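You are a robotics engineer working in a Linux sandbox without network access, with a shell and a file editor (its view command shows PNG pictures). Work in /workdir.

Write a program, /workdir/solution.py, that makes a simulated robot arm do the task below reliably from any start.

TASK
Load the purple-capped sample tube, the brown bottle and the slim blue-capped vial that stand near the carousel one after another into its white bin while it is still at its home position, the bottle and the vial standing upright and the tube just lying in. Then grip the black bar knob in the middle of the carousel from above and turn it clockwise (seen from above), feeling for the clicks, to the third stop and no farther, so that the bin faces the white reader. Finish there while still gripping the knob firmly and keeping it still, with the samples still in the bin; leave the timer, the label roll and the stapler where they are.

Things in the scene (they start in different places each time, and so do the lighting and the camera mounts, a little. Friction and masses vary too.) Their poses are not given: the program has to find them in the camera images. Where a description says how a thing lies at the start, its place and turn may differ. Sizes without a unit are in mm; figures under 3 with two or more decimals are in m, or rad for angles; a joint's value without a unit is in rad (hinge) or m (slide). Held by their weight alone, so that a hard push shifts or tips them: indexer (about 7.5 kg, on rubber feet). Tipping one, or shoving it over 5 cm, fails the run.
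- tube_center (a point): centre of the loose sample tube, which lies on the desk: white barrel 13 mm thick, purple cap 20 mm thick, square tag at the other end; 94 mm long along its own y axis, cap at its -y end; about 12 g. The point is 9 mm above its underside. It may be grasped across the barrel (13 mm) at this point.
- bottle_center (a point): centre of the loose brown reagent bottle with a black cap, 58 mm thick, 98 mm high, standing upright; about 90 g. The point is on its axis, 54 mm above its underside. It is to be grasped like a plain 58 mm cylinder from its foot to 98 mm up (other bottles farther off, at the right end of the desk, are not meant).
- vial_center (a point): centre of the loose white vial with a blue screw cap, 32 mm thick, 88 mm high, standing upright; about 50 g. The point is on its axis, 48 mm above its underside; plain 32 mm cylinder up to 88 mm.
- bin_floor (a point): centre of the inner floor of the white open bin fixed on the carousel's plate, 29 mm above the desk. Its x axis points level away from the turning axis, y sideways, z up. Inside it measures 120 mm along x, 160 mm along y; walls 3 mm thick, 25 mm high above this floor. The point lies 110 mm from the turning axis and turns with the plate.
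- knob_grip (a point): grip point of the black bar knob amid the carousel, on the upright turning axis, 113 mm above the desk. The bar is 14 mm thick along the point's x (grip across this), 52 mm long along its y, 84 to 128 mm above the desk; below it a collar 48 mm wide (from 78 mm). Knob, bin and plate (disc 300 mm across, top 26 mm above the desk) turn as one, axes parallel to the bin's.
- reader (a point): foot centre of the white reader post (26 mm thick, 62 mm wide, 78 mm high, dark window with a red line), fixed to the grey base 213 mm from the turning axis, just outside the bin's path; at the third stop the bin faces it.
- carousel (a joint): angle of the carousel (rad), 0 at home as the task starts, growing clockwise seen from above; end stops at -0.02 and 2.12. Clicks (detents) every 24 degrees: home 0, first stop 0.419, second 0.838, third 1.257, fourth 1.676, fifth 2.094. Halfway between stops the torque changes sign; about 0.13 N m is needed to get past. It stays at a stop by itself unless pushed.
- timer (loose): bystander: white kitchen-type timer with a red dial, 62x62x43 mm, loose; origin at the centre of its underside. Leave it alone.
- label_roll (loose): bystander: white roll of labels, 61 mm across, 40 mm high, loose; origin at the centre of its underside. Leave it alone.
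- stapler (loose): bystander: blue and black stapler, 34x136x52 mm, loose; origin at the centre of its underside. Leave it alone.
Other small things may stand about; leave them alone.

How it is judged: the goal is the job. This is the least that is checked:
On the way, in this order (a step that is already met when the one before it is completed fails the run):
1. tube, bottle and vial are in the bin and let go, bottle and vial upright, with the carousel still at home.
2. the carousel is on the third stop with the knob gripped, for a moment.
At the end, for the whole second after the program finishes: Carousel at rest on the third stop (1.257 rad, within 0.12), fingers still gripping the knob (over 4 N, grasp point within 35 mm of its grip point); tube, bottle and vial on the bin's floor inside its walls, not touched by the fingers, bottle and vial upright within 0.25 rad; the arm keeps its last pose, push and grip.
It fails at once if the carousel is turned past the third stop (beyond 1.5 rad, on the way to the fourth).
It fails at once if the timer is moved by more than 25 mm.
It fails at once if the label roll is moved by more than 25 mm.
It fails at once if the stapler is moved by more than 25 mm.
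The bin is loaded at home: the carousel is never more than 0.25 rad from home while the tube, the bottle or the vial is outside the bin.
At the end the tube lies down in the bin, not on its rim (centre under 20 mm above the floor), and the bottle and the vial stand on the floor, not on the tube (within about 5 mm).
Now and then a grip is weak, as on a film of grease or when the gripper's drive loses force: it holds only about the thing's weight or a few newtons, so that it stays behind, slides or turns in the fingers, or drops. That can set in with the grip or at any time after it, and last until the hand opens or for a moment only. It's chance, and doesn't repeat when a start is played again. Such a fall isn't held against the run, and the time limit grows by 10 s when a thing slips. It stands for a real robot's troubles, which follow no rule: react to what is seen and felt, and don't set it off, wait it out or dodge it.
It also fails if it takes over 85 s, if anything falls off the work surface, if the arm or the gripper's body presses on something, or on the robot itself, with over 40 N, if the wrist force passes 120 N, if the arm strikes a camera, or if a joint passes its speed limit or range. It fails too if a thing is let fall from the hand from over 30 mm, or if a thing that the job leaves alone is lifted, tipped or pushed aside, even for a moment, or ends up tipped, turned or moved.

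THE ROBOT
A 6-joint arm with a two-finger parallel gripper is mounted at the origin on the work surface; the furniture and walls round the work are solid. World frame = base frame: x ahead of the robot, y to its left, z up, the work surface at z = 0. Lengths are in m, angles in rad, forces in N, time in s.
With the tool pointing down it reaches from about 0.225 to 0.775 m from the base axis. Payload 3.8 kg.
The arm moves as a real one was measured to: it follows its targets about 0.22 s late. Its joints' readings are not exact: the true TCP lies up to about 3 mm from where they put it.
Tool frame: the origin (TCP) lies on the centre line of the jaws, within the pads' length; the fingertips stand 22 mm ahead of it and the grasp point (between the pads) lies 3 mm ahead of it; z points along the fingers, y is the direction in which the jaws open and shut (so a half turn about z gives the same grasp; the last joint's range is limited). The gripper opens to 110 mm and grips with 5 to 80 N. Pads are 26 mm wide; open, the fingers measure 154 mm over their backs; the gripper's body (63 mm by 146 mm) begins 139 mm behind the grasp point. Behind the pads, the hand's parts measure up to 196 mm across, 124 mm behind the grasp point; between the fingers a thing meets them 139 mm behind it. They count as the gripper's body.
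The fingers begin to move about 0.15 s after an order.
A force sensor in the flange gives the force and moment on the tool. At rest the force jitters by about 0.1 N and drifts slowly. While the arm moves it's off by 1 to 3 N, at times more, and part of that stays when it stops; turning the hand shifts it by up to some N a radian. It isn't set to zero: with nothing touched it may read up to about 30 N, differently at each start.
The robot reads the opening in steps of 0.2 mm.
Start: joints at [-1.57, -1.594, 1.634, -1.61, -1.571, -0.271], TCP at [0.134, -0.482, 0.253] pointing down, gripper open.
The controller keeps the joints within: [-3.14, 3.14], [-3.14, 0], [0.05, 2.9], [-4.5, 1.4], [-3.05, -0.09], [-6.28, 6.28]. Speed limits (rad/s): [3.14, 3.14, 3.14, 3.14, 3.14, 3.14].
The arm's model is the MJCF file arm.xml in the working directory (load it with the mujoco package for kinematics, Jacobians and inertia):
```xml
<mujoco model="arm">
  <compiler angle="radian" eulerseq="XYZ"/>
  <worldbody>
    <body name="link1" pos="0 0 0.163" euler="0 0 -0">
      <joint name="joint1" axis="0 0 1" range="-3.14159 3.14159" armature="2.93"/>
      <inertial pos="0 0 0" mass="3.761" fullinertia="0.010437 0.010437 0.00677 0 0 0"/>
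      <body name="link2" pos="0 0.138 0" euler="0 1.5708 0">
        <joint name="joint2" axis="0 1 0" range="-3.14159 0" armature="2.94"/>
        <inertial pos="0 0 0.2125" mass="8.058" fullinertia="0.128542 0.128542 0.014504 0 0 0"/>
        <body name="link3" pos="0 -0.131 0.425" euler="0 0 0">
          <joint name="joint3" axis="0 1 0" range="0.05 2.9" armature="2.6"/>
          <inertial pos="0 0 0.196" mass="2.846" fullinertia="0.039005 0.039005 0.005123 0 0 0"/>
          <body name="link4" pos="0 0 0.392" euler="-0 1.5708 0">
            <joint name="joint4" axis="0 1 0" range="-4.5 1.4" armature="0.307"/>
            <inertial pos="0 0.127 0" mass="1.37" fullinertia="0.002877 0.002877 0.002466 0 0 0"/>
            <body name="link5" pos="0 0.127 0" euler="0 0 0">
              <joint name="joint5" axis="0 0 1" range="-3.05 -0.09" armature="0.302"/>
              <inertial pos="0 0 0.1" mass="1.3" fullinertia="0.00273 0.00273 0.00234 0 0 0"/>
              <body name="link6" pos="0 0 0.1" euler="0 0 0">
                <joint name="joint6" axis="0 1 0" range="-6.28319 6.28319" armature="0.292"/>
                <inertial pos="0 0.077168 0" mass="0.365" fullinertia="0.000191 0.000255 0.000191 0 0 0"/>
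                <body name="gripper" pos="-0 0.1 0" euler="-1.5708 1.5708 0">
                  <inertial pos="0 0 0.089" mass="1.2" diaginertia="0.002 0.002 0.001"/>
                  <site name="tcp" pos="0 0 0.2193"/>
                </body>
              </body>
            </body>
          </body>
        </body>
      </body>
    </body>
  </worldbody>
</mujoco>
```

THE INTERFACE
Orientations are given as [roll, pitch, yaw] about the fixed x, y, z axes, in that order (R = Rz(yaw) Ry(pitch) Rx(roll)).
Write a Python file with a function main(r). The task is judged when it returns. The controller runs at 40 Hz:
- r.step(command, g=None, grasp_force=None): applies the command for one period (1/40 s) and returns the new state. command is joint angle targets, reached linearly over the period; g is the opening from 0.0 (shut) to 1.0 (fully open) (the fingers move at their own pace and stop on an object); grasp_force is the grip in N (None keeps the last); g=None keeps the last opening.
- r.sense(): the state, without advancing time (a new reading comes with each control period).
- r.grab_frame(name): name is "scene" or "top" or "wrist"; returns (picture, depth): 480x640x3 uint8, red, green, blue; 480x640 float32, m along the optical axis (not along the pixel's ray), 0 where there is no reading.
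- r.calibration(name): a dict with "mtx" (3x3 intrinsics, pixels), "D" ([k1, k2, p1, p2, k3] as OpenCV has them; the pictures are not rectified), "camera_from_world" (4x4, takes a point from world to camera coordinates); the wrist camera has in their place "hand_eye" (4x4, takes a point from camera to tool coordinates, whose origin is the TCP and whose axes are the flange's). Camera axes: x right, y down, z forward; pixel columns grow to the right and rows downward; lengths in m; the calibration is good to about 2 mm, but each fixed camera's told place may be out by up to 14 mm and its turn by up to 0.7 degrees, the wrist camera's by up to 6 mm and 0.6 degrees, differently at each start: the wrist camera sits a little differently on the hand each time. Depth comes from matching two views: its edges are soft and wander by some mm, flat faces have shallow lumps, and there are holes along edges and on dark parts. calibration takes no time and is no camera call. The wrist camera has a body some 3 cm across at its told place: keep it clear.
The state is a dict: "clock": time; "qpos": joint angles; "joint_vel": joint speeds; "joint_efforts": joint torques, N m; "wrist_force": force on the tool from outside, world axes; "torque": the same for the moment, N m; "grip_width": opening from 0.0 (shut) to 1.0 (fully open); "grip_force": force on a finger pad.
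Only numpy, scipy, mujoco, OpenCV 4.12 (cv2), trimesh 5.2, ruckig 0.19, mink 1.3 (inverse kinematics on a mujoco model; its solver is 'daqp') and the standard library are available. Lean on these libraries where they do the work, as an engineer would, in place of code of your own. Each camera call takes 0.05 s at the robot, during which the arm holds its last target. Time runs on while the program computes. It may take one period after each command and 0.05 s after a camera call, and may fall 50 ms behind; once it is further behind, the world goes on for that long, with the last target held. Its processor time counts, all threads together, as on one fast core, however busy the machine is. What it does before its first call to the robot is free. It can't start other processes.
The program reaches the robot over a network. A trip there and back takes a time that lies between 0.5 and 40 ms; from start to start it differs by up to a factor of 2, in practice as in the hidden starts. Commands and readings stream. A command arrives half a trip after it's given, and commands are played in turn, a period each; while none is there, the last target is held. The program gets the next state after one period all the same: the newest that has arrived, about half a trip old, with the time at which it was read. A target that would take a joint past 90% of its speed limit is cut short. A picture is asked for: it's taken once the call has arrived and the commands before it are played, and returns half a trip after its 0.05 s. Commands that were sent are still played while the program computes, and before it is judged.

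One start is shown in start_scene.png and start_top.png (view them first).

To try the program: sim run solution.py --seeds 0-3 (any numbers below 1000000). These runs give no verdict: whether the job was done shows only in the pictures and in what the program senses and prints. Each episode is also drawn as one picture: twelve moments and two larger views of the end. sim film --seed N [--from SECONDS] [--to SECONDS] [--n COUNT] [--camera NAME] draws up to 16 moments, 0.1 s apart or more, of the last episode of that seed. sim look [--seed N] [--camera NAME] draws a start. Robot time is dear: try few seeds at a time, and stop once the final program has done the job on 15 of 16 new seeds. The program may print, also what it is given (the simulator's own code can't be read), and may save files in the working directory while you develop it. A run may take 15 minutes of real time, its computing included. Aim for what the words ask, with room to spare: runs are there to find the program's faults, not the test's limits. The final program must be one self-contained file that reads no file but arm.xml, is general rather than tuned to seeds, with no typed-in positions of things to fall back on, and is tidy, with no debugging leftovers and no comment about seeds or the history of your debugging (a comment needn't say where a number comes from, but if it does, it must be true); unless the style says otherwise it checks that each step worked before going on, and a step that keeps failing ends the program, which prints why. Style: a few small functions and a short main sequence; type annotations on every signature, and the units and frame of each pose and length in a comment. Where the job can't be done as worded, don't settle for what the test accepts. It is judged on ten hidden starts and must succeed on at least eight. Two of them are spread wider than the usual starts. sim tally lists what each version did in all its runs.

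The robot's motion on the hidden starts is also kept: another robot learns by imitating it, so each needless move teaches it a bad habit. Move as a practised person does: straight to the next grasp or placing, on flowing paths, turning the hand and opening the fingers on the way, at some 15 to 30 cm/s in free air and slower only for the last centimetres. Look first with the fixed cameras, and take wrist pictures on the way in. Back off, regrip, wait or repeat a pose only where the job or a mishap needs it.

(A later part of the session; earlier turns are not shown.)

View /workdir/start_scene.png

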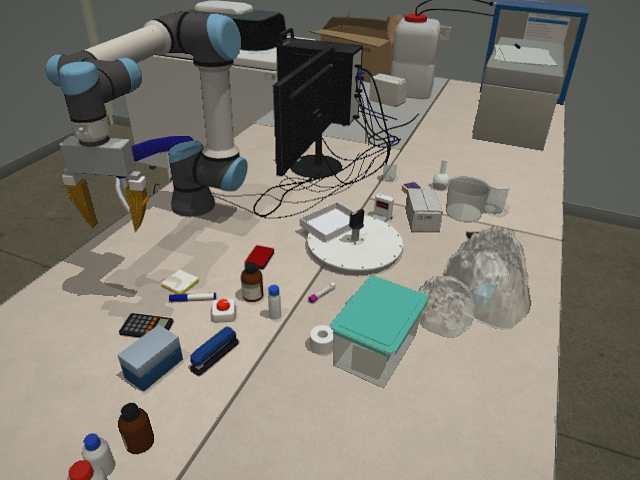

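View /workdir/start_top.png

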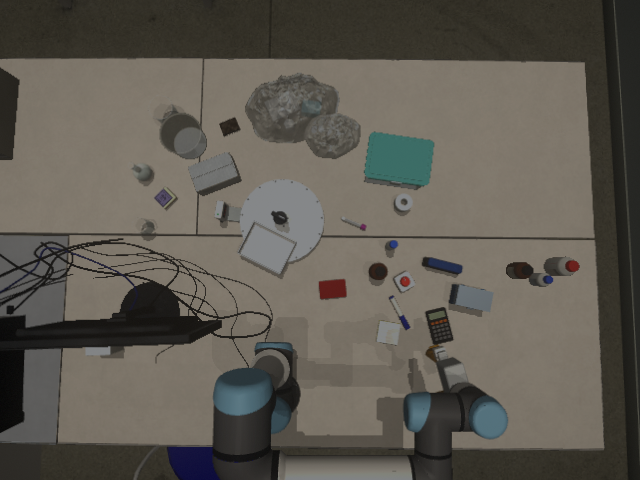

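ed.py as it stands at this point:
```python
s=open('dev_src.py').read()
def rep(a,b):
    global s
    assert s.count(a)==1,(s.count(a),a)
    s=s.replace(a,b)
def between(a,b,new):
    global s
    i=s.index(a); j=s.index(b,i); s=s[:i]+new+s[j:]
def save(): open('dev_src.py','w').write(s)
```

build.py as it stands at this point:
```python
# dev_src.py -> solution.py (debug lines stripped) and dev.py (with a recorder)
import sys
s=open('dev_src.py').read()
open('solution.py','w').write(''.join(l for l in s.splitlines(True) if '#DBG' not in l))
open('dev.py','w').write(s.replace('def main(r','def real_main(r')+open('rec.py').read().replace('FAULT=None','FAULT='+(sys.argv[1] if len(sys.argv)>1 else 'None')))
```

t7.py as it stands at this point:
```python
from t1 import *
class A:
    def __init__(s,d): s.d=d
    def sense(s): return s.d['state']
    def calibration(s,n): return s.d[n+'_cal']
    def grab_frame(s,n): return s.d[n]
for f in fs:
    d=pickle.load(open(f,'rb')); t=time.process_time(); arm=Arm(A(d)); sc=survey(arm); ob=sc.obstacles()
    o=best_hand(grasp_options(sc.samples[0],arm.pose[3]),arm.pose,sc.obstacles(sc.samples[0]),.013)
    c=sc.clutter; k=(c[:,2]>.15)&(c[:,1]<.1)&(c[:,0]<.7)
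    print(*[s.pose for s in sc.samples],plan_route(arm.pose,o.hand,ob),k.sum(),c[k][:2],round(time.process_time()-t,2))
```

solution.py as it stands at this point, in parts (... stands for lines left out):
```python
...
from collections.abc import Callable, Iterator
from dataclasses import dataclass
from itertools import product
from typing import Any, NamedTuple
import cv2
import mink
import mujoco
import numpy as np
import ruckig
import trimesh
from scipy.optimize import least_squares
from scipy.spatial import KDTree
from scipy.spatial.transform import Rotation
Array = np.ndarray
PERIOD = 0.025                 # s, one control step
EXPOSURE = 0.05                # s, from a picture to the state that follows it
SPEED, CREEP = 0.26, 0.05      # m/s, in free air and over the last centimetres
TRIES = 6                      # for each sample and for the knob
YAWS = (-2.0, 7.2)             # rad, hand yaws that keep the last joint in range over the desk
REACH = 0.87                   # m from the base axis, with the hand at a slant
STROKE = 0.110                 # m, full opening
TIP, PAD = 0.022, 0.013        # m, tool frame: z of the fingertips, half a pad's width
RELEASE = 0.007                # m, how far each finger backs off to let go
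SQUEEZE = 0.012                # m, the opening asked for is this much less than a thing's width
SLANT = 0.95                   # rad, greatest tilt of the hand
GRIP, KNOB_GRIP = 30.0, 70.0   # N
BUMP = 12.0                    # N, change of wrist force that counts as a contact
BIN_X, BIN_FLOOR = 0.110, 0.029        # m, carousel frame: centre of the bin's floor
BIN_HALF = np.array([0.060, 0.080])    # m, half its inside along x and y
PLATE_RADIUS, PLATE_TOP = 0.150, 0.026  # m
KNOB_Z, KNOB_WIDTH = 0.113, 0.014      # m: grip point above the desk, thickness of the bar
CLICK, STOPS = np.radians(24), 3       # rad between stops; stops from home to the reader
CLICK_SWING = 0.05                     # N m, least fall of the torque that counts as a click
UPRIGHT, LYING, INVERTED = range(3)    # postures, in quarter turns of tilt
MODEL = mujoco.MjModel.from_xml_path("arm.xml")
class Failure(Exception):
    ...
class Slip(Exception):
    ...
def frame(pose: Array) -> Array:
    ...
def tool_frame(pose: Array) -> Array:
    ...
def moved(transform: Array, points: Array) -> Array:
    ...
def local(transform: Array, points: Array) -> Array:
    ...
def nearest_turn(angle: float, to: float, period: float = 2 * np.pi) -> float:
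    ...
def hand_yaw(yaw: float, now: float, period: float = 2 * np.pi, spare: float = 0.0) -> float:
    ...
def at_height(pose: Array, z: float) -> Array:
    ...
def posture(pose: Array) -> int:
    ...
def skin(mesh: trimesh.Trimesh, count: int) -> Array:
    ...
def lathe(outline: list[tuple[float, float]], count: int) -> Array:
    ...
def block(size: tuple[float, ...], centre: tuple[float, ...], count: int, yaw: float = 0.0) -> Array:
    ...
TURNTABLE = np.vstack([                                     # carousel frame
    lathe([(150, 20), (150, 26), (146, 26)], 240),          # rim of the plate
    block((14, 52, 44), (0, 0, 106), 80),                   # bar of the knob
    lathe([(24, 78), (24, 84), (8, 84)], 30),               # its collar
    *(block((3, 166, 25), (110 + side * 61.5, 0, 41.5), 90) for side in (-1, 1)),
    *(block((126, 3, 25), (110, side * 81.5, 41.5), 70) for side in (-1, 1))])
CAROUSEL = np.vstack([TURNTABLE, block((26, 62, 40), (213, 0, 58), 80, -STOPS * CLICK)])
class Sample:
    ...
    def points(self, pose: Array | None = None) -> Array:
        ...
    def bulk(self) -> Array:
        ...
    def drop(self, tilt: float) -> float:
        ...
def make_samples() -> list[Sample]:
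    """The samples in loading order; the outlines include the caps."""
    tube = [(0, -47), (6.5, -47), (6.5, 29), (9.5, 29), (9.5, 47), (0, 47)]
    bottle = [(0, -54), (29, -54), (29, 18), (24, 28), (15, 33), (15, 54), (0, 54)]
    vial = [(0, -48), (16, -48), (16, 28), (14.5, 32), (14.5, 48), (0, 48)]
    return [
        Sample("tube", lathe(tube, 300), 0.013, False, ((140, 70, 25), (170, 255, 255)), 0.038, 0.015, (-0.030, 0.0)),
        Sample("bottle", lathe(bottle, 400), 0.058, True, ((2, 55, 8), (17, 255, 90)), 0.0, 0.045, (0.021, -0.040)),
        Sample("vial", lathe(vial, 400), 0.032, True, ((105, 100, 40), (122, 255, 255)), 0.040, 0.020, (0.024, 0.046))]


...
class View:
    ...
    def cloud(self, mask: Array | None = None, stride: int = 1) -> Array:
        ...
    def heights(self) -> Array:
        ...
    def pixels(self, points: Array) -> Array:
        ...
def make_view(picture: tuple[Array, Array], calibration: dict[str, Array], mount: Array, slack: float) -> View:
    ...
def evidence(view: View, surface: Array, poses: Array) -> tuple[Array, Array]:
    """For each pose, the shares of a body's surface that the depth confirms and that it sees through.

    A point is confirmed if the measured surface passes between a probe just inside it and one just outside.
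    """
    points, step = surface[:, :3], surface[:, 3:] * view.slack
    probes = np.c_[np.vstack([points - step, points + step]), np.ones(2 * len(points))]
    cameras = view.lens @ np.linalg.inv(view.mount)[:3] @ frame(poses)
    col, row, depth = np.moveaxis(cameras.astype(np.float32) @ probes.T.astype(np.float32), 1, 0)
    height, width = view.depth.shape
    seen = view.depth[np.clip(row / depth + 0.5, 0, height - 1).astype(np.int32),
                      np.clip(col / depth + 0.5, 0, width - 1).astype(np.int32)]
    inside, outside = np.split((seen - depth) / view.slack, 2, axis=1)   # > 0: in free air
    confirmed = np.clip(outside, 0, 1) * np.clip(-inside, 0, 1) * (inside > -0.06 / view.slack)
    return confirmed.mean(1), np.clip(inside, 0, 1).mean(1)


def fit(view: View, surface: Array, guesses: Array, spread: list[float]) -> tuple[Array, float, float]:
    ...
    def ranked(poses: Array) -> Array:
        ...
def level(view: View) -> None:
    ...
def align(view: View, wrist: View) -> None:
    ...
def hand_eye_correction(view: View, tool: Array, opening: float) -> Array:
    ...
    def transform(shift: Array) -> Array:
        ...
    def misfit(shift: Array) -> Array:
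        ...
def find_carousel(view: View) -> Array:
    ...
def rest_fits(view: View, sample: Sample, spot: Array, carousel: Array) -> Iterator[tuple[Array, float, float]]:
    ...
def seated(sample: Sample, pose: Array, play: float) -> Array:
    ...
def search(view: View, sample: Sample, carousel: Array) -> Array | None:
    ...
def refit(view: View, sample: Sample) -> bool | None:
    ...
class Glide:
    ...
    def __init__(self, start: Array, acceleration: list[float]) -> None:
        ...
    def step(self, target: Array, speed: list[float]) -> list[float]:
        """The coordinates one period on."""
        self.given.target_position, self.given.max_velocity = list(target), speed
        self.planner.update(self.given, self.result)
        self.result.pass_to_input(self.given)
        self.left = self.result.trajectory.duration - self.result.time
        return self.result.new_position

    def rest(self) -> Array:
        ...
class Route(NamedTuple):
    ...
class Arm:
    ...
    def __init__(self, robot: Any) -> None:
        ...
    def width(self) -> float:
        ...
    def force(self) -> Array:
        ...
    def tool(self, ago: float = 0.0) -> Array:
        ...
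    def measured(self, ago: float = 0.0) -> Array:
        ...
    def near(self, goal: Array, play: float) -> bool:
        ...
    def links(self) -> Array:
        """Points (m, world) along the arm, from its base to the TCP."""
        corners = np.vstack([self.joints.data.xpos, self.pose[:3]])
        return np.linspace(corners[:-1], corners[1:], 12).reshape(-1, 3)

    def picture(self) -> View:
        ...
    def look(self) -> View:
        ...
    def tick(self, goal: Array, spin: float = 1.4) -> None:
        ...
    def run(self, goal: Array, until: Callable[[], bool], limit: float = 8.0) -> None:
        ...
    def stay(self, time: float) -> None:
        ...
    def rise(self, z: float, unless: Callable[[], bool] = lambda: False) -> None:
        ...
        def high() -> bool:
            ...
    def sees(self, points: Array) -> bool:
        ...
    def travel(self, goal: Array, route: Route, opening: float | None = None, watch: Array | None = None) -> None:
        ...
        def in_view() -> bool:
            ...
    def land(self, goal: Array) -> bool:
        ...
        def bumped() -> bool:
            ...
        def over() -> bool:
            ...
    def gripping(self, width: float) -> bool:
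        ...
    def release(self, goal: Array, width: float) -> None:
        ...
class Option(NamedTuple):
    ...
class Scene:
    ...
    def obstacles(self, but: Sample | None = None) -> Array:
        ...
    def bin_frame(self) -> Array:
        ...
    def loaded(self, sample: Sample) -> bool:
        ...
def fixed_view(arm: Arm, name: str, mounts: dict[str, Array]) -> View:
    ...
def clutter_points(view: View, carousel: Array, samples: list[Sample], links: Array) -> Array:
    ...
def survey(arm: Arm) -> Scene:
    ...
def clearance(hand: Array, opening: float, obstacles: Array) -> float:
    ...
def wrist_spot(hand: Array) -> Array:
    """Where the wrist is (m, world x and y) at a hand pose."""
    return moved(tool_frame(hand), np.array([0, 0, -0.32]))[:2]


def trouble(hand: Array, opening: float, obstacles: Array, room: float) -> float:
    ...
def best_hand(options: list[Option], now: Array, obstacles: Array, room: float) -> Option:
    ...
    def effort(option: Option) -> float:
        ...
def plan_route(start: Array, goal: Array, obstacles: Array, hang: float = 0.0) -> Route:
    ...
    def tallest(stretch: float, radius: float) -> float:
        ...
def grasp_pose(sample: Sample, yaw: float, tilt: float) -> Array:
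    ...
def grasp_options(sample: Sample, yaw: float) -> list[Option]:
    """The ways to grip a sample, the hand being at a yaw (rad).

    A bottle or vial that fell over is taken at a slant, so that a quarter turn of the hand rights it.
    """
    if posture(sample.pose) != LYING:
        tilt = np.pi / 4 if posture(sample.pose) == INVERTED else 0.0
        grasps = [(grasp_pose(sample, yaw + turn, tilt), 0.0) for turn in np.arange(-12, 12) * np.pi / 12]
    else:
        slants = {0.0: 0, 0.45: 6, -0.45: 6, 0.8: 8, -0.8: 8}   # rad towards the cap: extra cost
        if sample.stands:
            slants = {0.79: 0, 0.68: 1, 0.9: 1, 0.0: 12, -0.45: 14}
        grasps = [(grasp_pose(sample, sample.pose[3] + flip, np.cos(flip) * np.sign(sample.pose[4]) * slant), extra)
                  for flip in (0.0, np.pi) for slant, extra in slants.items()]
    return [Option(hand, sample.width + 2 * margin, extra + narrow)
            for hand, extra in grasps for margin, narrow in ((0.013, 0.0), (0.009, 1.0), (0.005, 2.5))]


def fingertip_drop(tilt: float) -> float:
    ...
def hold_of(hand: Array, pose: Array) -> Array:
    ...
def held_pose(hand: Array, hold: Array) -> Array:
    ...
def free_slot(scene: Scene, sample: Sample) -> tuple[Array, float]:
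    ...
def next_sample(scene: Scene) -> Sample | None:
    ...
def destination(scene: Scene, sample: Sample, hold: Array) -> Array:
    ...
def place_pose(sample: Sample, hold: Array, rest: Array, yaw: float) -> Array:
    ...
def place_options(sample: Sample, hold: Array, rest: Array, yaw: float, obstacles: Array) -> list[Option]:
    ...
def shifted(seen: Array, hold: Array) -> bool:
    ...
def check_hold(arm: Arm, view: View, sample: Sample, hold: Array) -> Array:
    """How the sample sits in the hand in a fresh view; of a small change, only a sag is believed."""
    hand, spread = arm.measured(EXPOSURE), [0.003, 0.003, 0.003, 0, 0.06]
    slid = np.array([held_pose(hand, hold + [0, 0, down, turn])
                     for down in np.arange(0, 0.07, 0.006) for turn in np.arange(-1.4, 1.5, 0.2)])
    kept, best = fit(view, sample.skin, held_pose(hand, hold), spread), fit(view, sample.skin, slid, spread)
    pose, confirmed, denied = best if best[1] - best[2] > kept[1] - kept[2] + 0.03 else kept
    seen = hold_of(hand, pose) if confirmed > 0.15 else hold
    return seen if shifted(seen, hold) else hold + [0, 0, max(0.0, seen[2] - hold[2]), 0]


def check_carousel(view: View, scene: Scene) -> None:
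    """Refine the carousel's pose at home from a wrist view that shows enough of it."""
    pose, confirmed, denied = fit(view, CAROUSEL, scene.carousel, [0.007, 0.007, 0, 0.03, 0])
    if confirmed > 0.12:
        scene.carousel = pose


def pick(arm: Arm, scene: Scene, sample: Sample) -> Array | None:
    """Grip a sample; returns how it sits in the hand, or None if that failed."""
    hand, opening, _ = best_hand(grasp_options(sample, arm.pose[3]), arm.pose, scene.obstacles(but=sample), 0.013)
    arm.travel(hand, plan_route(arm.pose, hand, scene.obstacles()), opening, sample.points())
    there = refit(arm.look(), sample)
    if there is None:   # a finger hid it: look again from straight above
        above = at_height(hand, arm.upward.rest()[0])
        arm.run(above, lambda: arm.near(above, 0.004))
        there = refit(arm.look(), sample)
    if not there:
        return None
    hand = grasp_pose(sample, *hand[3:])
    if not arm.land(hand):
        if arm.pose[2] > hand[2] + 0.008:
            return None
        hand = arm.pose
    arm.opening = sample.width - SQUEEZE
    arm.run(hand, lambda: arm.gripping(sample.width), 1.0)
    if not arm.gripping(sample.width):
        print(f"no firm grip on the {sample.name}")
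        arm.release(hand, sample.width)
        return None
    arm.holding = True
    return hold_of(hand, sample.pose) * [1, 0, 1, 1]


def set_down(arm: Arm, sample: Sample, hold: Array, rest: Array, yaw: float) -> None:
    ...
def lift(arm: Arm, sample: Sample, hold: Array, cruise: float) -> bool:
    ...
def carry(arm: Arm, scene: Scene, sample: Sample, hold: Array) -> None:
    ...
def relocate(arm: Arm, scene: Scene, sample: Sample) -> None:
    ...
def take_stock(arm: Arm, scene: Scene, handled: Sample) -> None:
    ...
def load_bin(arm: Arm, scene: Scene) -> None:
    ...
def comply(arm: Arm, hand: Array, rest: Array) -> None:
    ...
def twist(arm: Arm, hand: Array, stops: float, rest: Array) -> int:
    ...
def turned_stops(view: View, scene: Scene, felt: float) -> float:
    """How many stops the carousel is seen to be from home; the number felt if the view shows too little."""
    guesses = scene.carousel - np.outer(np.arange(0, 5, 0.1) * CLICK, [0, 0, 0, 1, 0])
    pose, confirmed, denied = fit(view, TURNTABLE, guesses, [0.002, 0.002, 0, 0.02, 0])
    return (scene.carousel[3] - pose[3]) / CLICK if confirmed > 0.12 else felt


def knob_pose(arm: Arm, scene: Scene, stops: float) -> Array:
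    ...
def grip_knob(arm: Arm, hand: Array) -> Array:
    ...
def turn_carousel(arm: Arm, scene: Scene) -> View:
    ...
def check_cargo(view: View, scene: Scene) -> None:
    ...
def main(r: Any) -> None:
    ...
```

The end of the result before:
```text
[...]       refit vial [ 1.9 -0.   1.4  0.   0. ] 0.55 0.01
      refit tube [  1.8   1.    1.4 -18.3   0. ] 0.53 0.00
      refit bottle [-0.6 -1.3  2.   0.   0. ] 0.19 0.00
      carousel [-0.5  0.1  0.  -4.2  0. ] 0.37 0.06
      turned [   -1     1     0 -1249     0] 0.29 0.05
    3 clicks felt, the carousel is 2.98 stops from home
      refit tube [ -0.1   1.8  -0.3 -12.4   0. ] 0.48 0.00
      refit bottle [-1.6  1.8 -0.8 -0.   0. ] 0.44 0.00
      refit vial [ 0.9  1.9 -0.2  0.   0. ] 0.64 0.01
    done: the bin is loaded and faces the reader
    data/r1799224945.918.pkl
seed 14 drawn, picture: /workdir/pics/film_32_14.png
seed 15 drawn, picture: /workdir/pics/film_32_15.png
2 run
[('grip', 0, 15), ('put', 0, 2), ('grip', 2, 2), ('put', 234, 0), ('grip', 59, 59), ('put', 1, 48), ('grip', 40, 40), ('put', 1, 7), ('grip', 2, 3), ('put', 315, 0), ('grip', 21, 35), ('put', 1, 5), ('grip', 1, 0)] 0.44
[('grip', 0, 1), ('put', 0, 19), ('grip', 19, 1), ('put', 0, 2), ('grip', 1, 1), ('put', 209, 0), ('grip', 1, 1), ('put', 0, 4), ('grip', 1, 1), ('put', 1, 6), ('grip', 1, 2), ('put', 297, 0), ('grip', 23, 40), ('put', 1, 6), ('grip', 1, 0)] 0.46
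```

```bash
cd /workdir; python - <<'E'
from ed import *
rep('''        corners = np.vstack([self.joints.data.xpos, self.pose[:3]])
        return np.linspace(corners[:-1], corners[1:], 12).reshape(-1, 3)''','''        roots, middles = self.joints.data.xpos, self.joints.data.xipos
        return np.vstack([*np.linspace(roots, 2 * middles - roots, 12), *np.linspace(roots[-1:], self.pose[:3], 12)])''')
save()
E
python build.py; OMP_NUM_THREADS=1 python t7.py | cut -c 118-; cp dev.py stage.py; cat >> stage.py <<'E'

_opts=grasp_options
def real_main(r):
    global grasp_options
    arm=Arm(r); scene=survey(arm); b=scene.samples[1]
    for tilt,rest in ((0.79,np.pi/2),(0.79,np.pi)):
        grasp_options=lambda s,yaw:[Option(grasp_pose(s,0.9 if posture(s.pose)==UPRIGHT else yaw,tilt),.084,0)]
        hold=pick(arm,scene,b); R=np.r_[b.pose[:2],b.drop(rest),0,rest]
        hand=place_pose(b,hold,R,arm.pose[3]); arm.travel(hand,Route(.17,.12)); set_down(arm,b,hold,R,hand[3])
    print('staged'); arm.rise(.2); relocate(arm,scene,b)
    grasp_options=lambda s,yaw:[o for o in _opts(s,yaw) if s.stands or abs(o.hand[4])>.7]
    load_bin(arm,scene); check_cargo(turn_carousel(arm,scene),scene); print('done')
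E
sim run stage.py --seeds 4 | grep -v "^      \(swing\)"
```

```text
cruise=np.float64(0.165), hover=np.float64(0.06999999999999999)) 0 [] 1.09
cruise=np.float64(0.105), hover=np.float64(0.06999999999999999)) 0 [] 1.42
cruise=np.float64(0.153), hover=np.float64(0.06999999999999999)) 0 [] 1.44
cruise=np.float64(0.105), hover=np.float64(0.06999999999999999)) 0 [] 0.72
cruise=np.float64(0.165), hover=np.float64(0.06999999999999999)) 0 [] 1.15
cruise=np.float64(0.105), hover=np.float64(0.06999999999999999)) 0 [] 1.06
cruise=np.float64(0.10889089106456301), hover=np.float64(0.07133926747848426)) 0 [] 1.24
cruise=np.float64(0.11403477533948064), hover=np.float64(0.08433426684954567)) 0 [] 0.93
cruise=np.float64(0.105), hover=np.float64(0.06999999999999999)) 0 [] 1.17
cruise=np.float64(0.153), hover=np.float64(0.06999999999999999)) 0 [] 1.38
seed 4: ran (59.2 s, 0.48 s of it while the program computed)
  peaks (forces smoothed over 0.04 s; joint_speed as a share of its limit): {'wrist_N': 7.99, 'joint_speed': 0.65}
  printed:
    /workdir/stage.py:222: RuntimeWarning: divide by zero encountered in divide
      seen = view.depth[np.clip(row / depth + 0.5, 0, height - 1).astype(np.int32),
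    /workdir/stage.py:223: RuntimeWarning: divide by zero encountered in divide
      np.clip(col / depth + 0.5, 0, width - 1).astype(np.int32)]
      tube [ 0.443 -0.324  0.009  2.161  1.571]
      bottle [ 0.443 -0.453  0.054  0.     0.   ]
      vial [ 0.591 -0.237  0.048  0.     0.   ]
      hand [ 0.445 -0.452  0.056  0.9    0.79 ] open 0.084 cost 0.0 gap 0.045
      refit bottle [1.3 3.  1.7 0.  0. ] 0.42 0.00
      grip 0.0555 30.0
      hand [ 0.446 -0.449  0.031  0.9    0.79 ] open 0.084 cost 0.0 gap 0.038
      refit bottle [-0.2 -1.4 -0.6  6.5  0. ] 0.60 0.01
      grip 0.0555 30.0
    staged
      relocate [ 0.45092738 -0.44789881  0.054       0.          3.14159265]
      relocate [ 0.45130135 -0.44741874  0.054       0.          3.14159265]
    17.6 tube
      hand [ 0.442 -0.322  0.028  2.161  0.8  ] open 0.039 cost 8.0 gap 0.032
      refit tube [ 5.1 -0.1  0.5 34.   0. ] 0.40 0.01
      grip 0.0060 30.2
      hand [0.488 0.077 0.058 4.064 0.8  ] open 0.027 cost 0.0 gap 0.005
      hold [ -1.3  -1.    0.  -26.7] 0.15 0.00
      carousel [ 0.4 13.1  0.  42.5  0. ] 0.22 0.03
      hold [ -3.6  -0.8   1.4 -63. ] 0.15 0.01
      refit tube [ -1.1  -0.3   1.8 -16.9   0. ] 0.59 0.00
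    25.6 bottle
      hand [ 0.45  -0.446  0.056  2.012  0.785] open 0.084 cost 0.0 gap 0.049
      refit bottle [ 0.2 -1.1 -9.2  0.   0. ] 0.45 0.01
      grip 0.0549 30.2
      hand [ 0.437 -0.432  0.032  4.368 -0.785] open 0.072 cost 0.0 gap 0.025
      hold [  2.1   0.8  -0.7 -30.4] 0.39 0.01
      carousel [-28.5 -29.4   0.   91.6   0. ] 0.00 0.35
      hold [  2.7   0.   -1.  -60.6] 0.39 0.00
      refit bottle [ 0.3 -1.3  1.1 -4.   0. ] 0.44 0.00
      refit tube [ 1.6 -2.3 -0.2 -8.1  0. ] 0.00 1.00
      relocate [0.48853794 0.08008217 0.03847674 4.07728777 1.57079633]
      relocate [0.48708703 0.08157397 0.03847674 4.08733467 1.57079633]
    35.9 bottle
      hand [ 0.436 -0.437  0.031  4.364  0.79 ] open 0.084 cost 0.0 gap 0.028
      refit bottle [ -0.    0.5   0.1 -25.3   0. ] 0.52 0.00
      grip 0.0549 30.1
      hand [ 0.468  0.149  0.086  1.721 -0.781] open 0.072 cost 0.0 gap 0.012
      hold [ -0.7  -0.3  -1.5 -26. ] 0.45 0.00
      carousel [  0.   -0.5   0.  -18.8   0. ] 0.29 0.10
      hold [ -1.3  -0.2  -1.2 -26.1] 0.44 0.00
      refit bottle [ 2.5 -1.3  2.3 -0.   0. ] 0.48 0.00
      refit tube [-2.7  4.7  1.8  9.8  0. ] 0.61 0.00
    43.6 vial
      hand [ 0.591 -0.237  0.051  1.721  0.   ] open 0.058 cost 0.0 gap 0.074
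      refit vial [ 2.1  6.1 -0.5  0.   0. ] 0.69 0.01
      grip 0.0289 30.2
      hand [0.417 0.084 0.081 1.721 0.   ] open 0.046 cost 0.0 gap 0.008
      hold [ 4.3  0.3  0.7 22.8] 0.34 0.01
      carousel [ 0.1  0.3  0.  15.3  0. ] 0.29 0.10
      hold [ 4.1  0.4  0.8 27.5] 0.33 0.01
      refit vial [ 1.8  4.4  2.8 -0.   0. ] 0.63 0.01
      refit tube [ 0.8 -0.8  1.4 -6.8  0. ] 0.57 0.00
      refit bottle [ -8.4 -24.7  -0.2   0.    0. ] 0.03 0.01
      carousel [ 1.1 -2.2  0.  -3.2  0. ] 0.33 0.08
      turned [   -1     1     0 -1248     0] 0.30 0.05
    3 clicks felt, the carousel is 2.98 stops from home
      refit tube [0.3 1.  0.4 7.8 0. ] 0.57 0.00
      refit bottle [-0.2  2.3 -0.4  0.   0. ] 0.35 0.00
      refit vial [-0.1  2.2  0.6  0.   0. ] 0.62 0.01
    done
    data/r1799225377.609.pkl
seed 4 drawn, picture: /workdir/pics/film_33_4.png
1 run
```

```bash
cd /workdir; python - <<'E'
from ed import *
rep("    height, width = view.depth.shape\n","    depth = np.maximum(depth, 1e-6)   # what is behind the camera falls outside the picture\n    height, width = view.depth.shape\n")
rep("if confirmed > 0.15 else hold","if confirmed > 0.2 else hold")
s=__import__('ed').s
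import ed,re
ed.s=ed.s.replace("pose, confirmed, denied = best if","pose, confirmed, _ = best if").replace("pose, confirmed, denied = fit(view, CAROUSEL, scene","pose, confirmed, _ = fit(view, CAROUSEL, scene").replace("pose, confirmed, denied = fit(view, TURNTABLE","pose, confirmed, _ = fit(view, TURNTABLE")
ed.s='\n'.join(l.replace('{denied:.2f}','{_:.2f}') if '#DBG' in l and 'refit' not in l else l for l in ed.s.split('\n'))
save()
E
python build.py; awk 'length>120' solution.py; sed -n 1,128p solution.py; sed -n '/def tool(self/,/^def wrist_spot/p' solution.py
```

```bash
cd /workdir; sed -n '/^def comply/,$p' solution.py; python - <<'E'
import ast
t=ast.parse(open('/workdir/solution.py').read())
for n in ast.walk(t):
    if isinstance(n,ast.FunctionDef):
        if n.returns is None or any(a.annotation is None and a.arg!='self' for a in n.args.args): print('unannotated',n.name)
names={n.id for n in ast.walk(t) if isinstance(n,ast.Name) and isinstance(n.ctx,ast.Load)}|{n.attr for n in ast.walk(t) if isinstance(n,ast.Attribute)}
for n in ast.walk(t):
    if isinstance(n,(ast.FunctionDef,ast.ClassDef)) and n.name not in names: print('unused',n.name)
    if isinstance(n,ast.Name) and isinstance(n.ctx,ast.Store) and n.id not in names and n.id!='_': print('unused',n.id)
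E
```

```text
"""Load a tube, a bottle and a vial into the carousel's bin, then turn it to the reader.

Lengths are in m, angles in rad, forces in N, times in s. A pose is [x, y, z, yaw, tilt]
in the world frame, with the rotation Rz(yaw) Ry(tilt). It places
  - a sample: origin at its centre, z along its axis towards the cap (tilt 0 is upright);
  - the carousel: origin on the turning axis at desk level, x towards the bin;
  - the hand: origin at the TCP, with a further half turn about x (tilt 0 points down).
"""
from collections.abc import Callable, Iterator
from dataclasses import dataclass
from itertools import product
from typing import Any, NamedTuple

import cv2
import mink
import mujoco
import numpy as np
import ruckig
import trimesh
from scipy.optimize import least_squares
from scipy.spatial import KDTree
from scipy.spatial.transform import Rotation

Array = np.ndarray

PERIOD = 0.025                 # s, one control step
EXPOSURE = 0.05                # s, from a picture to the state that follows it
SPEED, CREEP = 0.26, 0.05      # m/s, in free air and over the last centimetres
TRIES = 6                      # for each sample and for the knob
YAWS = (-2.0, 7.2)             # rad, hand yaws that keep the last joint in range over the desk
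REACH = 0.87                   # m from the base axis, with the hand at a slant

STROKE = 0.110                 # m, full opening
TIP, PAD = 0.022, 0.013        # m, tool frame: z of the fingertips, half a pad's width
RELEASE = 0.007                # m, how far each finger backs off to let go
SQUEEZE = 0.012                # m, the opening asked for is this much less than a thing's width
SLANT = 0.95                   # rad, greatest tilt of the hand
GRIP, KNOB_GRIP = 30.0, 70.0   # N
BUMP = 12.0                    # N, change of wrist force that counts as a contact

BIN_X, BIN_FLOOR = 0.110, 0.029        # m, carousel frame: centre of the bin's floor
BIN_HALF = np.array([0.060, 0.080])    # m, half its inside along x and y
PLATE_RADIUS, PLATE_TOP = 0.150, 0.026  # m
KNOB_Z, KNOB_WIDTH = 0.113, 0.014      # m: grip point above the desk, thickness of the bar
CLICK, STOPS = np.radians(24), 3       # rad between stops; stops from home to the reader
CLICK_SWING = 0.05                     # N m, least fall of the torque that counts as a click

UPRIGHT, LYING, INVERTED = range(3)    # postures, in quarter turns of tilt

MODEL = mujoco.MjModel.from_xml_path("arm.xml")


class Failure(Exception):
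    """A step that keeps failing; the message says why."""


class Slip(Exception):
    """The thing in hand has left the fingers."""


# ---------------------------------------------------------------- geometry

def frame(pose: Array) -> Array:
    """4x4 world-from-body transform of a pose (or a stack of them)."""
    out = np.zeros(pose.shape[:-1] + (4, 4))
    out[..., :3, :3] = Rotation.from_euler("ZY", pose[..., 3:]).as_matrix()
    out[..., :3, 3], out[..., 3, 3] = pose[..., :3], 1.0
    return out


def tool_frame(pose: Array) -> Array:
    """4x4 world-from-tool transform of a hand pose."""
    return frame(pose) * [1, -1, -1, 1]


def moved(transform: Array, points: Array) -> Array:
    """Points (m) taken through a 4x4 transform."""
    return points @ transform[:3, :3].T + transform[:3, 3]


def local(transform: Array, points: Array) -> Array:
    """World points (m) in the frame that a 4x4 transform places."""
    return (points - transform[:3, 3]) @ transform[:3, :3]


def nearest_turn(angle: float, to: float, period: float = 2 * np.pi) -> float:
    """The angle (rad), give or take whole periods, that lies closest to another."""
    return angle + period * round((to - angle) / period)


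def hand_yaw(yaw: float, now: float, period: float = 2 * np.pi, spare: float = 0.0) -> float:
    """The yaw (rad), give or take whole periods, closest to the present one with some clockwise turn to spare."""
    return nearest_turn(yaw, np.clip(now, YAWS[0] + spare + period / 2, YAWS[1] - period / 2), period)


def at_height(pose: Array, z: float) -> Array:
    """The same pose at another height (m)."""
    return np.r_[pose[:2], z, pose[3:]]


def posture(pose: Array) -> int:
    """UPRIGHT, LYING or INVERTED, whichever is closest to a sample's pose."""
    return round(abs(pose[4]) / (np.pi / 2))


def skin(mesh: trimesh.Trimesh, count: int) -> Array:
    """Rows of [point (m), outward normal] spread over a mesh, in its own frame."""
    points, faces = trimesh.sample.sample_surface(mesh, count, seed=0)
    return np.c_[points, mesh.face_normals[faces]]


def lathe(outline: list[tuple[float, float]], count: int) -> Array:
    """Skin of a body turned about z; the outline is (radius, z) in mm, foot first."""
    return skin(trimesh.creation.revolve(np.array(outline) / 1000, sections=48), count)


def block(size: tuple[float, ...], centre: tuple[float, ...], count: int, yaw: float = 0.0) -> Array:
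    """Skin of a box (mm), swung by yaw (rad) about the origin."""
    mesh = trimesh.creation.box(np.array(size) / 1000).apply_translation(np.array(centre) / 1000)
    return skin(mesh.apply_transform(frame(np.array([0, 0, 0, yaw, 0]))), count)


TURNTABLE = np.vstack([                                     # carousel frame
    lathe([(150, 20), (150, 26), (146, 26)], 240),          # rim of the plate
    block((14, 52, 44), (0, 0, 106), 80),                   # bar of the knob
    lathe([(24, 78), (24, 84), (8, 84)], 30),               # its collar
    *(block((3, 166, 25), (110 + side * 61.5, 0, 41.5), 90) for side in (-1, 1)),
    *(block((126, 3, 25), (110, side * 81.5, 41.5), 70) for side in (-1, 1))])
    def tool(self, ago: float = 0.0) -> Array:
        """Measured 4x4 world-from-tool transform, now or a moment (s) ago."""
        self.reading.update(self.state["qpos"] - ago * self.state["joint_vel"])
        tool = self.reading.get_transform_frame_to_world("tcp", "site").as_matrix()
        tool[:3, 3] -= self.offset
        return tool

    def measured(self, ago: float = 0.0) -> Array:
        """Measured hand pose, now or a moment (s) ago."""
        tool = self.tool(ago)
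        yaw = nearest_turn(np.arctan2(tool[0, 1], -tool[1, 1]), self.pose[3])
        return np.r_[tool[:3, 3], yaw, np.arcsin(-tool[2, 0])]

    def near(self, goal: Array, play: float) -> bool:
        """Whether the fingers are within some play (m) of a pose."""
        return abs((self.measured() - goal) * [1, 1, 1, 0.05, 0.05]).max() < play

    def links(self) -> Array:
        """Points (m, world) along the arm, from its base to the TCP."""
        roots, middles = self.joints.data.xpos, self.joints.data.xipos
        return np.vstack([*np.linspace(roots, 2 * middles - roots, 12), *np.linspace(roots[-1:], self.pose[:3], 12)])

    def picture(self) -> View:
        """A wrist view, placed where the hand was as it was taken."""
        picture = self.robot.grab_frame("wrist")
        self.state = self.robot.sense()
        return make_view(picture, self.camera, self.tool(EXPOSURE) @ self.hand_eye, 0.003)

    def look(self) -> View:
        """A wrist view; the desk in it also corrects the arm's idea of its height."""
        view = self.picture()
        heights = view.cloud(stride=8)[:, 2]
        desk = heights[abs(heights) < 0.006]
        if len(desk) > 300:
            view.mount[2, 3] -= np.median(desk)
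            self.offset[2] += np.median(desk)
        return view

    def tick(self, goal: Array, spin: float = 1.4) -> None:
        """One control period towards a pose, turning at up to spin (rad/s) and slowing as it comes down."""
        way, fall = abs(goal[:2] - self.pose[:2]), self.pose[2] - goal[2]
        if np.linalg.norm(way) > 0.05:
            self.pace = SPEED * way.max() / np.linalg.norm(way)
        x, y, yaw, tilt = self.across.step(goal[[0, 1, 3, 4]], [self.pace, self.pace, spin, 0.8])
        rate = 4.0 if self.across.left < 0.7 else 1.5 / self.across.left   # 1/s: a long way down is a slope
        z, = self.upward.step(goal[2:3], [np.clip(rate * fall, CREEP, SPEED) if fall > 0 else SPEED])
        self.pose = np.array([x, y, z, yaw, tilt])
        self.task.set_target(mink.SE3.from_matrix(tool_frame(self.pose + np.r_[self.offset, 0, 0])))
        for _ in range(2):
            self.joints.integrate_inplace(mink.solve_ik(self.joints, [self.task], 1.0, "daqp", damping=1e-6), 1.0)
        if np.linalg.norm(self.task.compute_error(self.joints)) > 0.01:
            raise Failure(f"the pose {goal.round(3)} is out of reach")
        self.state = self.robot.step(self.joints.q, self.opening / STROKE, self.grip)
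        if self.holding and self.width < self.opening + 0.002:
            self.holding, self.opening = False, self.opening + SQUEEZE + 2 * RELEASE
            raise Slip

    def run(self, goal: Array, until: Callable[[], bool], limit: float = 8.0) -> None:
        """Head for a pose until something holds or a time (s) is up; the arm may still be moving then."""
        for _ in range(round(limit / PERIOD)):
            self.tick(goal)
            if until():
                return

    def stay(self, time: float) -> None:
        """Brake, and stay put for a time (s)."""
        self.run(np.insert(self.across.rest(), 2, self.upward.rest()), lambda: False, time)

    def rise(self, z: float, unless: Callable[[], bool] = lambda: False) -> None:
        """Go straight up towards a height (m); returns in time to round the corner."""
        def high() -> bool:
            return self.upward.rest()[0] > z - 0.008

        if not high():
            self.run(at_height(self.pose, z), lambda: high() or unless())

    def sees(self, points: Array) -> bool:
        """Whether most of some world points (m) show past the fingertips or between the fingers."""
        eye = self.hand_eye[:3, 3]
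        rays = local(self.tool(), points) - eye
        _, y, z = (eye + rays * (-PAD - eye[0]) / np.maximum(rays[:, :1], 1e-6)).T   # at the fingers' front face
        return np.mean((z > TIP) | ((abs(y) < self.width / 2) & (z > -0.1))) > 0.7

    def travel(self, goal: Array, route: Route, opening: float | None = None, watch: Array | None = None) -> None:
        """Arc over towards a pose, setting the opening (m) on the way.

        Returns while the hand is on its way down, as soon as the points (m, world) to watch can be seen.
        """
        def in_view() -> bool:
            distance = np.linalg.norm(self.tool()[:2, 3] - goal[:2])
            return distance < (0.055 if watch is None or self.sees(watch) else 0.006)

        far = np.linalg.norm(goal[:2] - self.pose[:2]) > 0.012 or abs(goal[3:] - self.pose[3:]).max() > 0.2
        if far:
            self.rise(route.cruise)
            self.run(at_height(goal, route.cruise), lambda: self.pose[2] > route.cruise - 0.002)
        self.opening, self.hover = opening or self.opening, route.hover
        if far:
            self.run(at_height(goal, route.cruise), lambda: self.across.left < 0.43)
            self.run(at_height(goal, route.hover), in_view)

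    def land(self, goal: Array) -> bool:
        """Come down on a pose; False if the hand meets something first, and stops there."""
        def bumped() -> bool:
            return np.linalg.norm(forces[-1] - np.median(forces[-24:], axis=0)) > BUMP

        def over() -> bool:
            forces.append(self.force)
            return bumped() or self.near(goal, 0.0012)

        if np.linalg.norm(self.pose[:2] - goal[:2]) > 0.006:   # line up before going among things
            hover = max(goal[2], min(self.hover, self.upward.rest()[0]))
            self.run(at_height(goal, hover), lambda: np.linalg.norm(self.pose[:2] - goal[:2]) < 0.005)
        forces = [self.force]
        self.run(goal, over, 4.0)
        if not bumped():
            return True
        self.upward = Glide(self.measured()[2:3] + 0.001, [1.2])   # take back the lead of the commands at once
        self.stay(0.3)
        return False

    def gripping(self, width: float) -> bool:
        """Whether the fingers press firmly on something of about a width (m); the pads give a little."""
        return self.state["grip_force"] > 0.7 * self.grip and -0.008 < self.width - width < 0.003

    def release(self, goal: Array, width: float) -> None:
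        """Open the fingers clear of a thing of some width (m), keeping a pose."""
        self.holding, self.opening = False, width + 2 * RELEASE
        self.run(goal, lambda: self.width > width + 0.5 * RELEASE, 1.0)


# ---------------------------------------------------------------- planning

class Option(NamedTuple):
    hand: Array      # pose at which to grip or let go
    opening: float   # m, of the fingers there
    cost: float      # how much less it is liked, as so many rad of turning the hand


@dataclass
class Scene:
    carousel: Array            # its pose at home
    samples: list[Sample]
    clutter: Array             # m, world: points on everything else that stands on the desk
    mounts: dict[str, Array]   # corrected 4x4 world-from-camera of the fixed cameras

    def obstacles(self, but: Sample | None = None) -> Array:
        """Points (m, world) on all things but one sample."""
        return np.vstack([self.clutter, moved(frame(self.carousel), CAROUSEL[:, :3]),
                          *(sample.bulk() for sample in self.samples if sample is not but)])

    def bin_frame(self) -> Array:
        """4x4 world-from-bin transform at home; its origin is the centre of the floor."""
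        return frame(self.carousel) @ frame(np.array([BIN_X, 0, BIN_FLOOR, 0, 0]))

    def loaded(self, sample: Sample) -> bool:
        """Whether a sample was last seen resting on the bin's floor the way it should."""
        points = local(self.bin_frame(), sample.points())
        tilt = 0.0 if sample.stands else np.pi / 2
        return bool((abs(points[:, :2]) < BIN_HALF + 0.004).all() and abs(abs(sample.pose[4]) - tilt) < 0.2
                    and sample.pose[2] - BIN_FLOOR < sample.drop(tilt) + 0.006)


def fixed_view(arm: Arm, name: str, mounts: dict[str, Array]) -> View:
    """A view from a fixed camera, whose mount is corrected the first time."""
    calibration = arm.robot.calibration(name)
    view = make_view(arm.robot.grab_frame(name), calibration,
                     mounts.get(name, np.linalg.inv(calibration["camera_from_world"])), 0.004)
    if name not in mounts:
        level(view)
        align(view, arm.first_view)
        mounts[name] = view.mount
    return view


def clutter_points(view: View, carousel: Array, samples: list[Sample], links: Array) -> Array:
    """Points (m, world) on what stands on the desk, but for the turntable, the samples and the arm's links."""
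    heights = view.heights()
    hidden = heights > 0.15
    hidden[hidden] = KDTree(links).query(view.cloud(hidden), distance_upper_bound=0.16)[0] < 0.16
    hidden = cv2.dilate(hidden.astype(np.uint8), np.ones((7, 7), np.uint8))
    for pose, surface in [(carousel, TURNTABLE), *((sample.pose, sample.skin) for sample in samples)]:
        outline = moved(frame(pose), surface[:, :3] + 0.008 * surface[:, 3:])
        cv2.fillConvexPoly(hidden, cv2.convexHull(view.pixels(outline)), 1)
    points = view.cloud((heights > 0.009) & (hidden == 0))
    return points[np.hypot(*points[:, :2].T) < 1.0]


def survey(arm: Arm) -> Scene:
    """Find everything with the fixed cameras."""
    mounts, samples = {}, make_samples()
    top = fixed_view(arm, "top", mounts)
    carousel = find_carousel(top)
    for sample in samples:
        sample.pose = search(top, sample, carousel)
        if sample.pose is None:
            sample.pose = search(fixed_view(arm, "scene", mounts), sample, carousel)
        if sample.pose is None:
            raise Failure(f"the {sample.name} is not to be seen")
    return Scene(carousel, samples, clutter_points(top, carousel, samples, arm.links()), mounts)


def clearance(hand: Array, opening: float, obstacles: Array) -> float:
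    """Least gap (m) between some world points (m) and the hand coming down on a pose at an opening (m)."""
    if abs(hand[4]) > 0.1:
        obstacles = np.vstack([obstacles - [0, 0, above] for above in (0, 0.02, 0.04, 0.07)])
    x, y, z = local(tool_frame(hand), obstacles).T
    half_x = np.interp(z, [-0.18, -0.17, -0.136, -0.12], [0.085, 0.035, 0.035, PAD])
    half_y = np.interp(z, [-0.136, -0.1, -0.06, -0.02, 0.0, TIP], [0.06, 0.043, 0.035, 0.021, 0.011, 0.003])
    return np.max([abs(x) - half_x, abs(y) - half_y - opening / 2, z - TIP], axis=0).min(initial=1.0)


def wrist_spot(hand: Array) -> Array:
```

```text
def comply(arm: Arm, hand: Array, rest: Array) -> None:
    """One period towards a pose on the knob, giving way to any force beyond the resting one (N, tool frame)."""
    force = arm.force - rest
    excess = arm.tool()[:3, :3] @ (force - np.clip(force, -5, 5))
    arm.offset += PERIOD * np.clip(0.00015 * excess, -0.008, 0.008)
    arm.tick(hand, spin=0.42)


def twist(arm: Arm, hand: Array, stops: float, rest: Array) -> int:
    """Turn the gripped knob clockwise by some stops, or until the grip gives; returns the clicks felt.

    The knob is damped, so each click is a peak on top of a steady torque. The turn ends on the
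    stop after the last click wanted, and never goes beyond the angle of that many stops.
    """
    goal = hand - [0, 0, 0, stops * CLICK, 0]
    torques, clicks, climbing, extreme = [], 0, True, -np.inf
    for _ in range(round(6 / PERIOD)):
        comply(arm, goal, rest)
        if not arm.gripping(KNOB_WIDTH) or abs(arm.measured()[3] - goal[3]) < 0.005:
            break
        torques.append(arm.state["torque"][2])   # N m, world: positive where the knob resists
        torque, yaw = np.mean(torques[-4:]), arm.measured()[3]
        extreme = max(extreme, torque) if climbing else min(extreme, torque)
        if abs(torque - extreme) > CLICK_SWING and hand[3] - yaw > 0.1:
            clicks, climbing, extreme = clicks + climbing, not climbing, torque
            if clicks == round(stops):
                goal[3] = max(goal[3], nearest_turn(goal[3], yaw - CLICK / 4, CLICK))
    return clicks


def turned_stops(view: View, scene: Scene, felt: float) -> float:
    """How many stops the carousel is seen to be from home; the number felt if the view shows too little."""
    guesses = scene.carousel - np.outer(np.arange(0, 5, 0.1) * CLICK, [0, 0, 0, 1, 0])
    pose, confirmed, _ = fit(view, TURNTABLE, guesses, [0.002, 0.002, 0, 0.02, 0])
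    return (scene.carousel[3] - pose[3]) / CLICK if confirmed > 0.12 else felt


def knob_pose(arm: Arm, scene: Scene, stops: float) -> Array:
    """Hand pose across the knob's bar, with the carousel some stops from home."""
    yaw = hand_yaw(scene.carousel[3] - stops * CLICK + np.pi / 2, arm.pose[3], np.pi, (STOPS - stops) * CLICK)
    return np.r_[scene.carousel[:2], KNOB_Z + 0.003, yaw, 0.0]


def grip_knob(arm: Arm, hand: Array) -> Array:
    """Come down over the knob and close on it; returns the force at rest (N, tool frame)."""
    if not arm.land(hand):
        raise Failure("the fingers meet something on the way down to the knob")
    rest, arm.opening, arm.grip = arm.force, 0.0, KNOB_GRIP
    for _ in range(round(0.8 / PERIOD)):
        comply(arm, hand, rest)
        if arm.gripping(KNOB_WIDTH):
            break
    return rest


def turn_carousel(arm: Arm, scene: Scene) -> View:
    """Grip the knob, turn it to the third stop and keep hold of it; returns the last wrist view."""
    hand, stops = knob_pose(arm, scene, 0), 0.0
    arm.travel(hand, plan_route(arm.pose, hand, scene.obstacles()), KNOB_WIDTH + 0.026)
    check_carousel(arm.look(), scene)
    for _ in range(TRIES):
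        hand = knob_pose(arm, scene, stops)
        if not arm.gripping(KNOB_WIDTH):
            rest = grip_knob(arm, hand)
        clicks = twist(arm, hand, STOPS - stops, rest) if arm.gripping(KNOB_WIDTH) else 0
        arm.stay(0.4)
        if not arm.gripping(KNOB_WIDTH):
            print("the grip on the knob gave way")
            arm.release(arm.pose, KNOB_WIDTH + 0.008)
        view = arm.picture()
        stops = turned_stops(view, scene, stops + clicks)
        print(f"{clicks} clicks felt, the carousel is {stops:.2f} stops from home")
        if abs(stops - STOPS) < 0.15 and arm.gripping(KNOB_WIDTH):
            return view
    raise Failure("the knob could not be turned to the third stop")


def check_cargo(view: View, scene: Scene) -> None:
    """Make sure that the samples came round with the bin."""
    turned = frame(scene.carousel - [0, 0, 0, STOPS * CLICK, 0]) @ np.linalg.inv(frame(scene.carousel))
    for sample in scene.samples:
        sample.pose = np.r_[moved(turned, sample.pose[:3]), sample.pose[3] - STOPS * CLICK, sample.pose[4]]
        if refit(view, sample) is False:
            raise Failure(f"the {sample.name} left its place during the turn")


def main(r: Any) -> None:
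    """Survey the desk, load the bin, turn it to the reader."""
    try:
        arm = Arm(r)
        scene = survey(arm)
        load_bin(arm, scene)
        check_cargo(turn_carousel(arm, scene), scene)
        print("done: the bin is loaded and faces the reader")
    except Failure as reason:
        print(f"stopped: {reason}")
unused main
unused __init__
unused __init__
unused UPRIGHT
```

```bash
cd /workdir; python - <<'E'
from ed import *
rep("tilt = np.pi / 4 if posture(sample.pose) == INVERTED else 0.0","tilt = 0.0 if posture(sample.pose) == UPRIGHT else np.pi / 4")
rep("UPRIGHT, LYING, INVERTED = range(3)    # postures, in quarter turns of tilt","UPRIGHT, LYING = 0, 1                  # postures, in quarter turns of tilt; 2 is upside down")
rep('"""UPRIGHT, LYING or INVERTED, whichever is closest to a sample\'s pose."""','"""The quarter turns by which a sample at a pose has tipped over."""')
rep("lambda: arm.gripping(sample.width), 1.0)","lambda: arm.gripping(sample.width), 0.75)")
between("def knob_pose(","def grip_knob(",'''def knob_pose(scene: Scene, stops: float, yaw: float) -> Array:
    """Hand pose across the knob's bar, near a yaw (rad), with the carousel some stops from home."""
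    yaw = nearest_turn(scene.carousel[3] - stops * CLICK + np.pi / 2, yaw, np.pi)
    return np.r_[scene.carousel[:2], KNOB_Z + 0.003, yaw, 0.0]


''')
rep("    hand, stops = knob_pose(arm, scene, 0), 0.0\n","    yaw, stops = hand_yaw(scene.carousel[3] + np.pi / 2, arm.pose[3], np.pi, STOPS * CLICK), 0.0\n    hand = knob_pose(scene, stops, yaw)\n")
rep("knob_pose(arm, scene, stops)","knob_pose(scene, stops, yaw - stops * CLICK)")
rep('''    half_x = np.interp(z,''','''    # the hand's half widths (m) along the tool's z: camera, body, finger holders, wedge-shaped fingers
    half_x = np.interp(z,''')
rep('''    """The samples in loading order; the outlines include the caps."""''','''    """The samples in loading order; their outlines are (radius, z) in mm, caps included."""''')
rep('''    """Where the wrist is (m, world x and y) at a hand pose."""''','''    """Where the wrist, 0.32 m behind the TCP, is (m, world x and y) at a hand pose."""''')
save()
E
python build.py; cat > t8.py <<'E'
from solution import *
rng=np.random.default_rng(1); bad=0; n=0
for ep in range(1500):
    g=Glide(np.array([.4,-.3,1.8,0.]),[.9,.9,4,3]); u=Glide(np.array([.2]),[1.2]); T=np.array([.4,-.3,1.8,0.]); z=np.array([.2]); pace=.26; zz=.2
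    for k in range(12):
        m=rng.integers(5)
        if m==0: T=np.array([*rng.uniform(-.5,.7,2),rng.uniform(-2,7),rng.choice([0,0,.79])]); pace=rng.uniform(.18,.26); z=rng.uniform(.02,.25,1)
        if m==1: T=T+rng.normal(size=4)*[.004,.004,.02*rng.integers(2),0]
        if m==2: T=g.rest(); z=u.rest()
        if m==3: T=np.array(g.given.current_position)+rng.normal(size=4)*10.**-rng.integers(6,17); z=rng.uniform(.02,.25,1)
        for i in range(rng.integers(1,90)):
            n+=1
            try:
                p=g.step(T,[pace,pace,1.4,.8]); fall=zz-z[0]; zz,=u.step(z,[np.clip(4*fall,.05,.26) if fall>0 else .26])
                assert np.isfinite(p).all()
            except Exception as e:
                bad+=1
                if bad<4: print(m,i,type(e),str(e)[:300])
                break
print(n,bad)
E
python t8.py
```

```text
2 0 <class 'ruckig.RuckigError'> 
[ruckig] error in step 2 in dof: 2 for t sync: 0.000000 input: 
inp.synchronization = Synchronization.Phase
inp.current_position = [0.3498975181065504, 0.2748435871759531, 0.363589740853289, 1.106530850687968e-16]
inp.current_velocity = [-2.775557561562891e-17, 2.775557561562891e-17, 7.771561172376
2 0 <class 'ruckig.RuckigError'> 
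[ruckig] error in step 2 in dof: 2 for t sync: 0.000000 input: 
inp.synchronization = Synchronization.Phase
inp.current_position = [0.3498975181065504, 0.2748435871759531, 0.363589740853289, 1.106530850687968e-16]
inp.current_velocity = [-2.775557561562891e-17, 2.775557561562891e-17, 7.771561172376
2 0 <class 'ruckig.RuckigError'> 
[ruckig] error in step 2 in dof: 2 for t sync: 0.000000 input: 
inp.synchronization = Synchronization.Phase
inp.current_position = [0.06683667706664224, 0.4481473979420033, 2.265089473768663, 0.3236991966817847]
inp.current_velocity = [1.734723475976807e-18, -2.168404344971009e-19, 2.22044604925031
807863 32
```

```bash
cd /workdir; python - <<'E'
from ed import *
rep('''        self.given.target_position, self.given.max_velocity = list(target), speed
''','''        offsets = [self.given.current_position - target, self.given.current_velocity, self.given.current_acceleration]
        if np.abs(offsets).max() < 1e-6:   # ruckig can't plan a move of no length
            self.left = 0.0
            return self.given.current_position
        self.given.target_position, self.given.max_velocity = list(target), speed
''')
save()
E
python build.py; sed -i 's/range(1500)/range(5000)/; s/\[:300\]/[:900]/' t8.py; python t8.py
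```

```text
2696683 0
```

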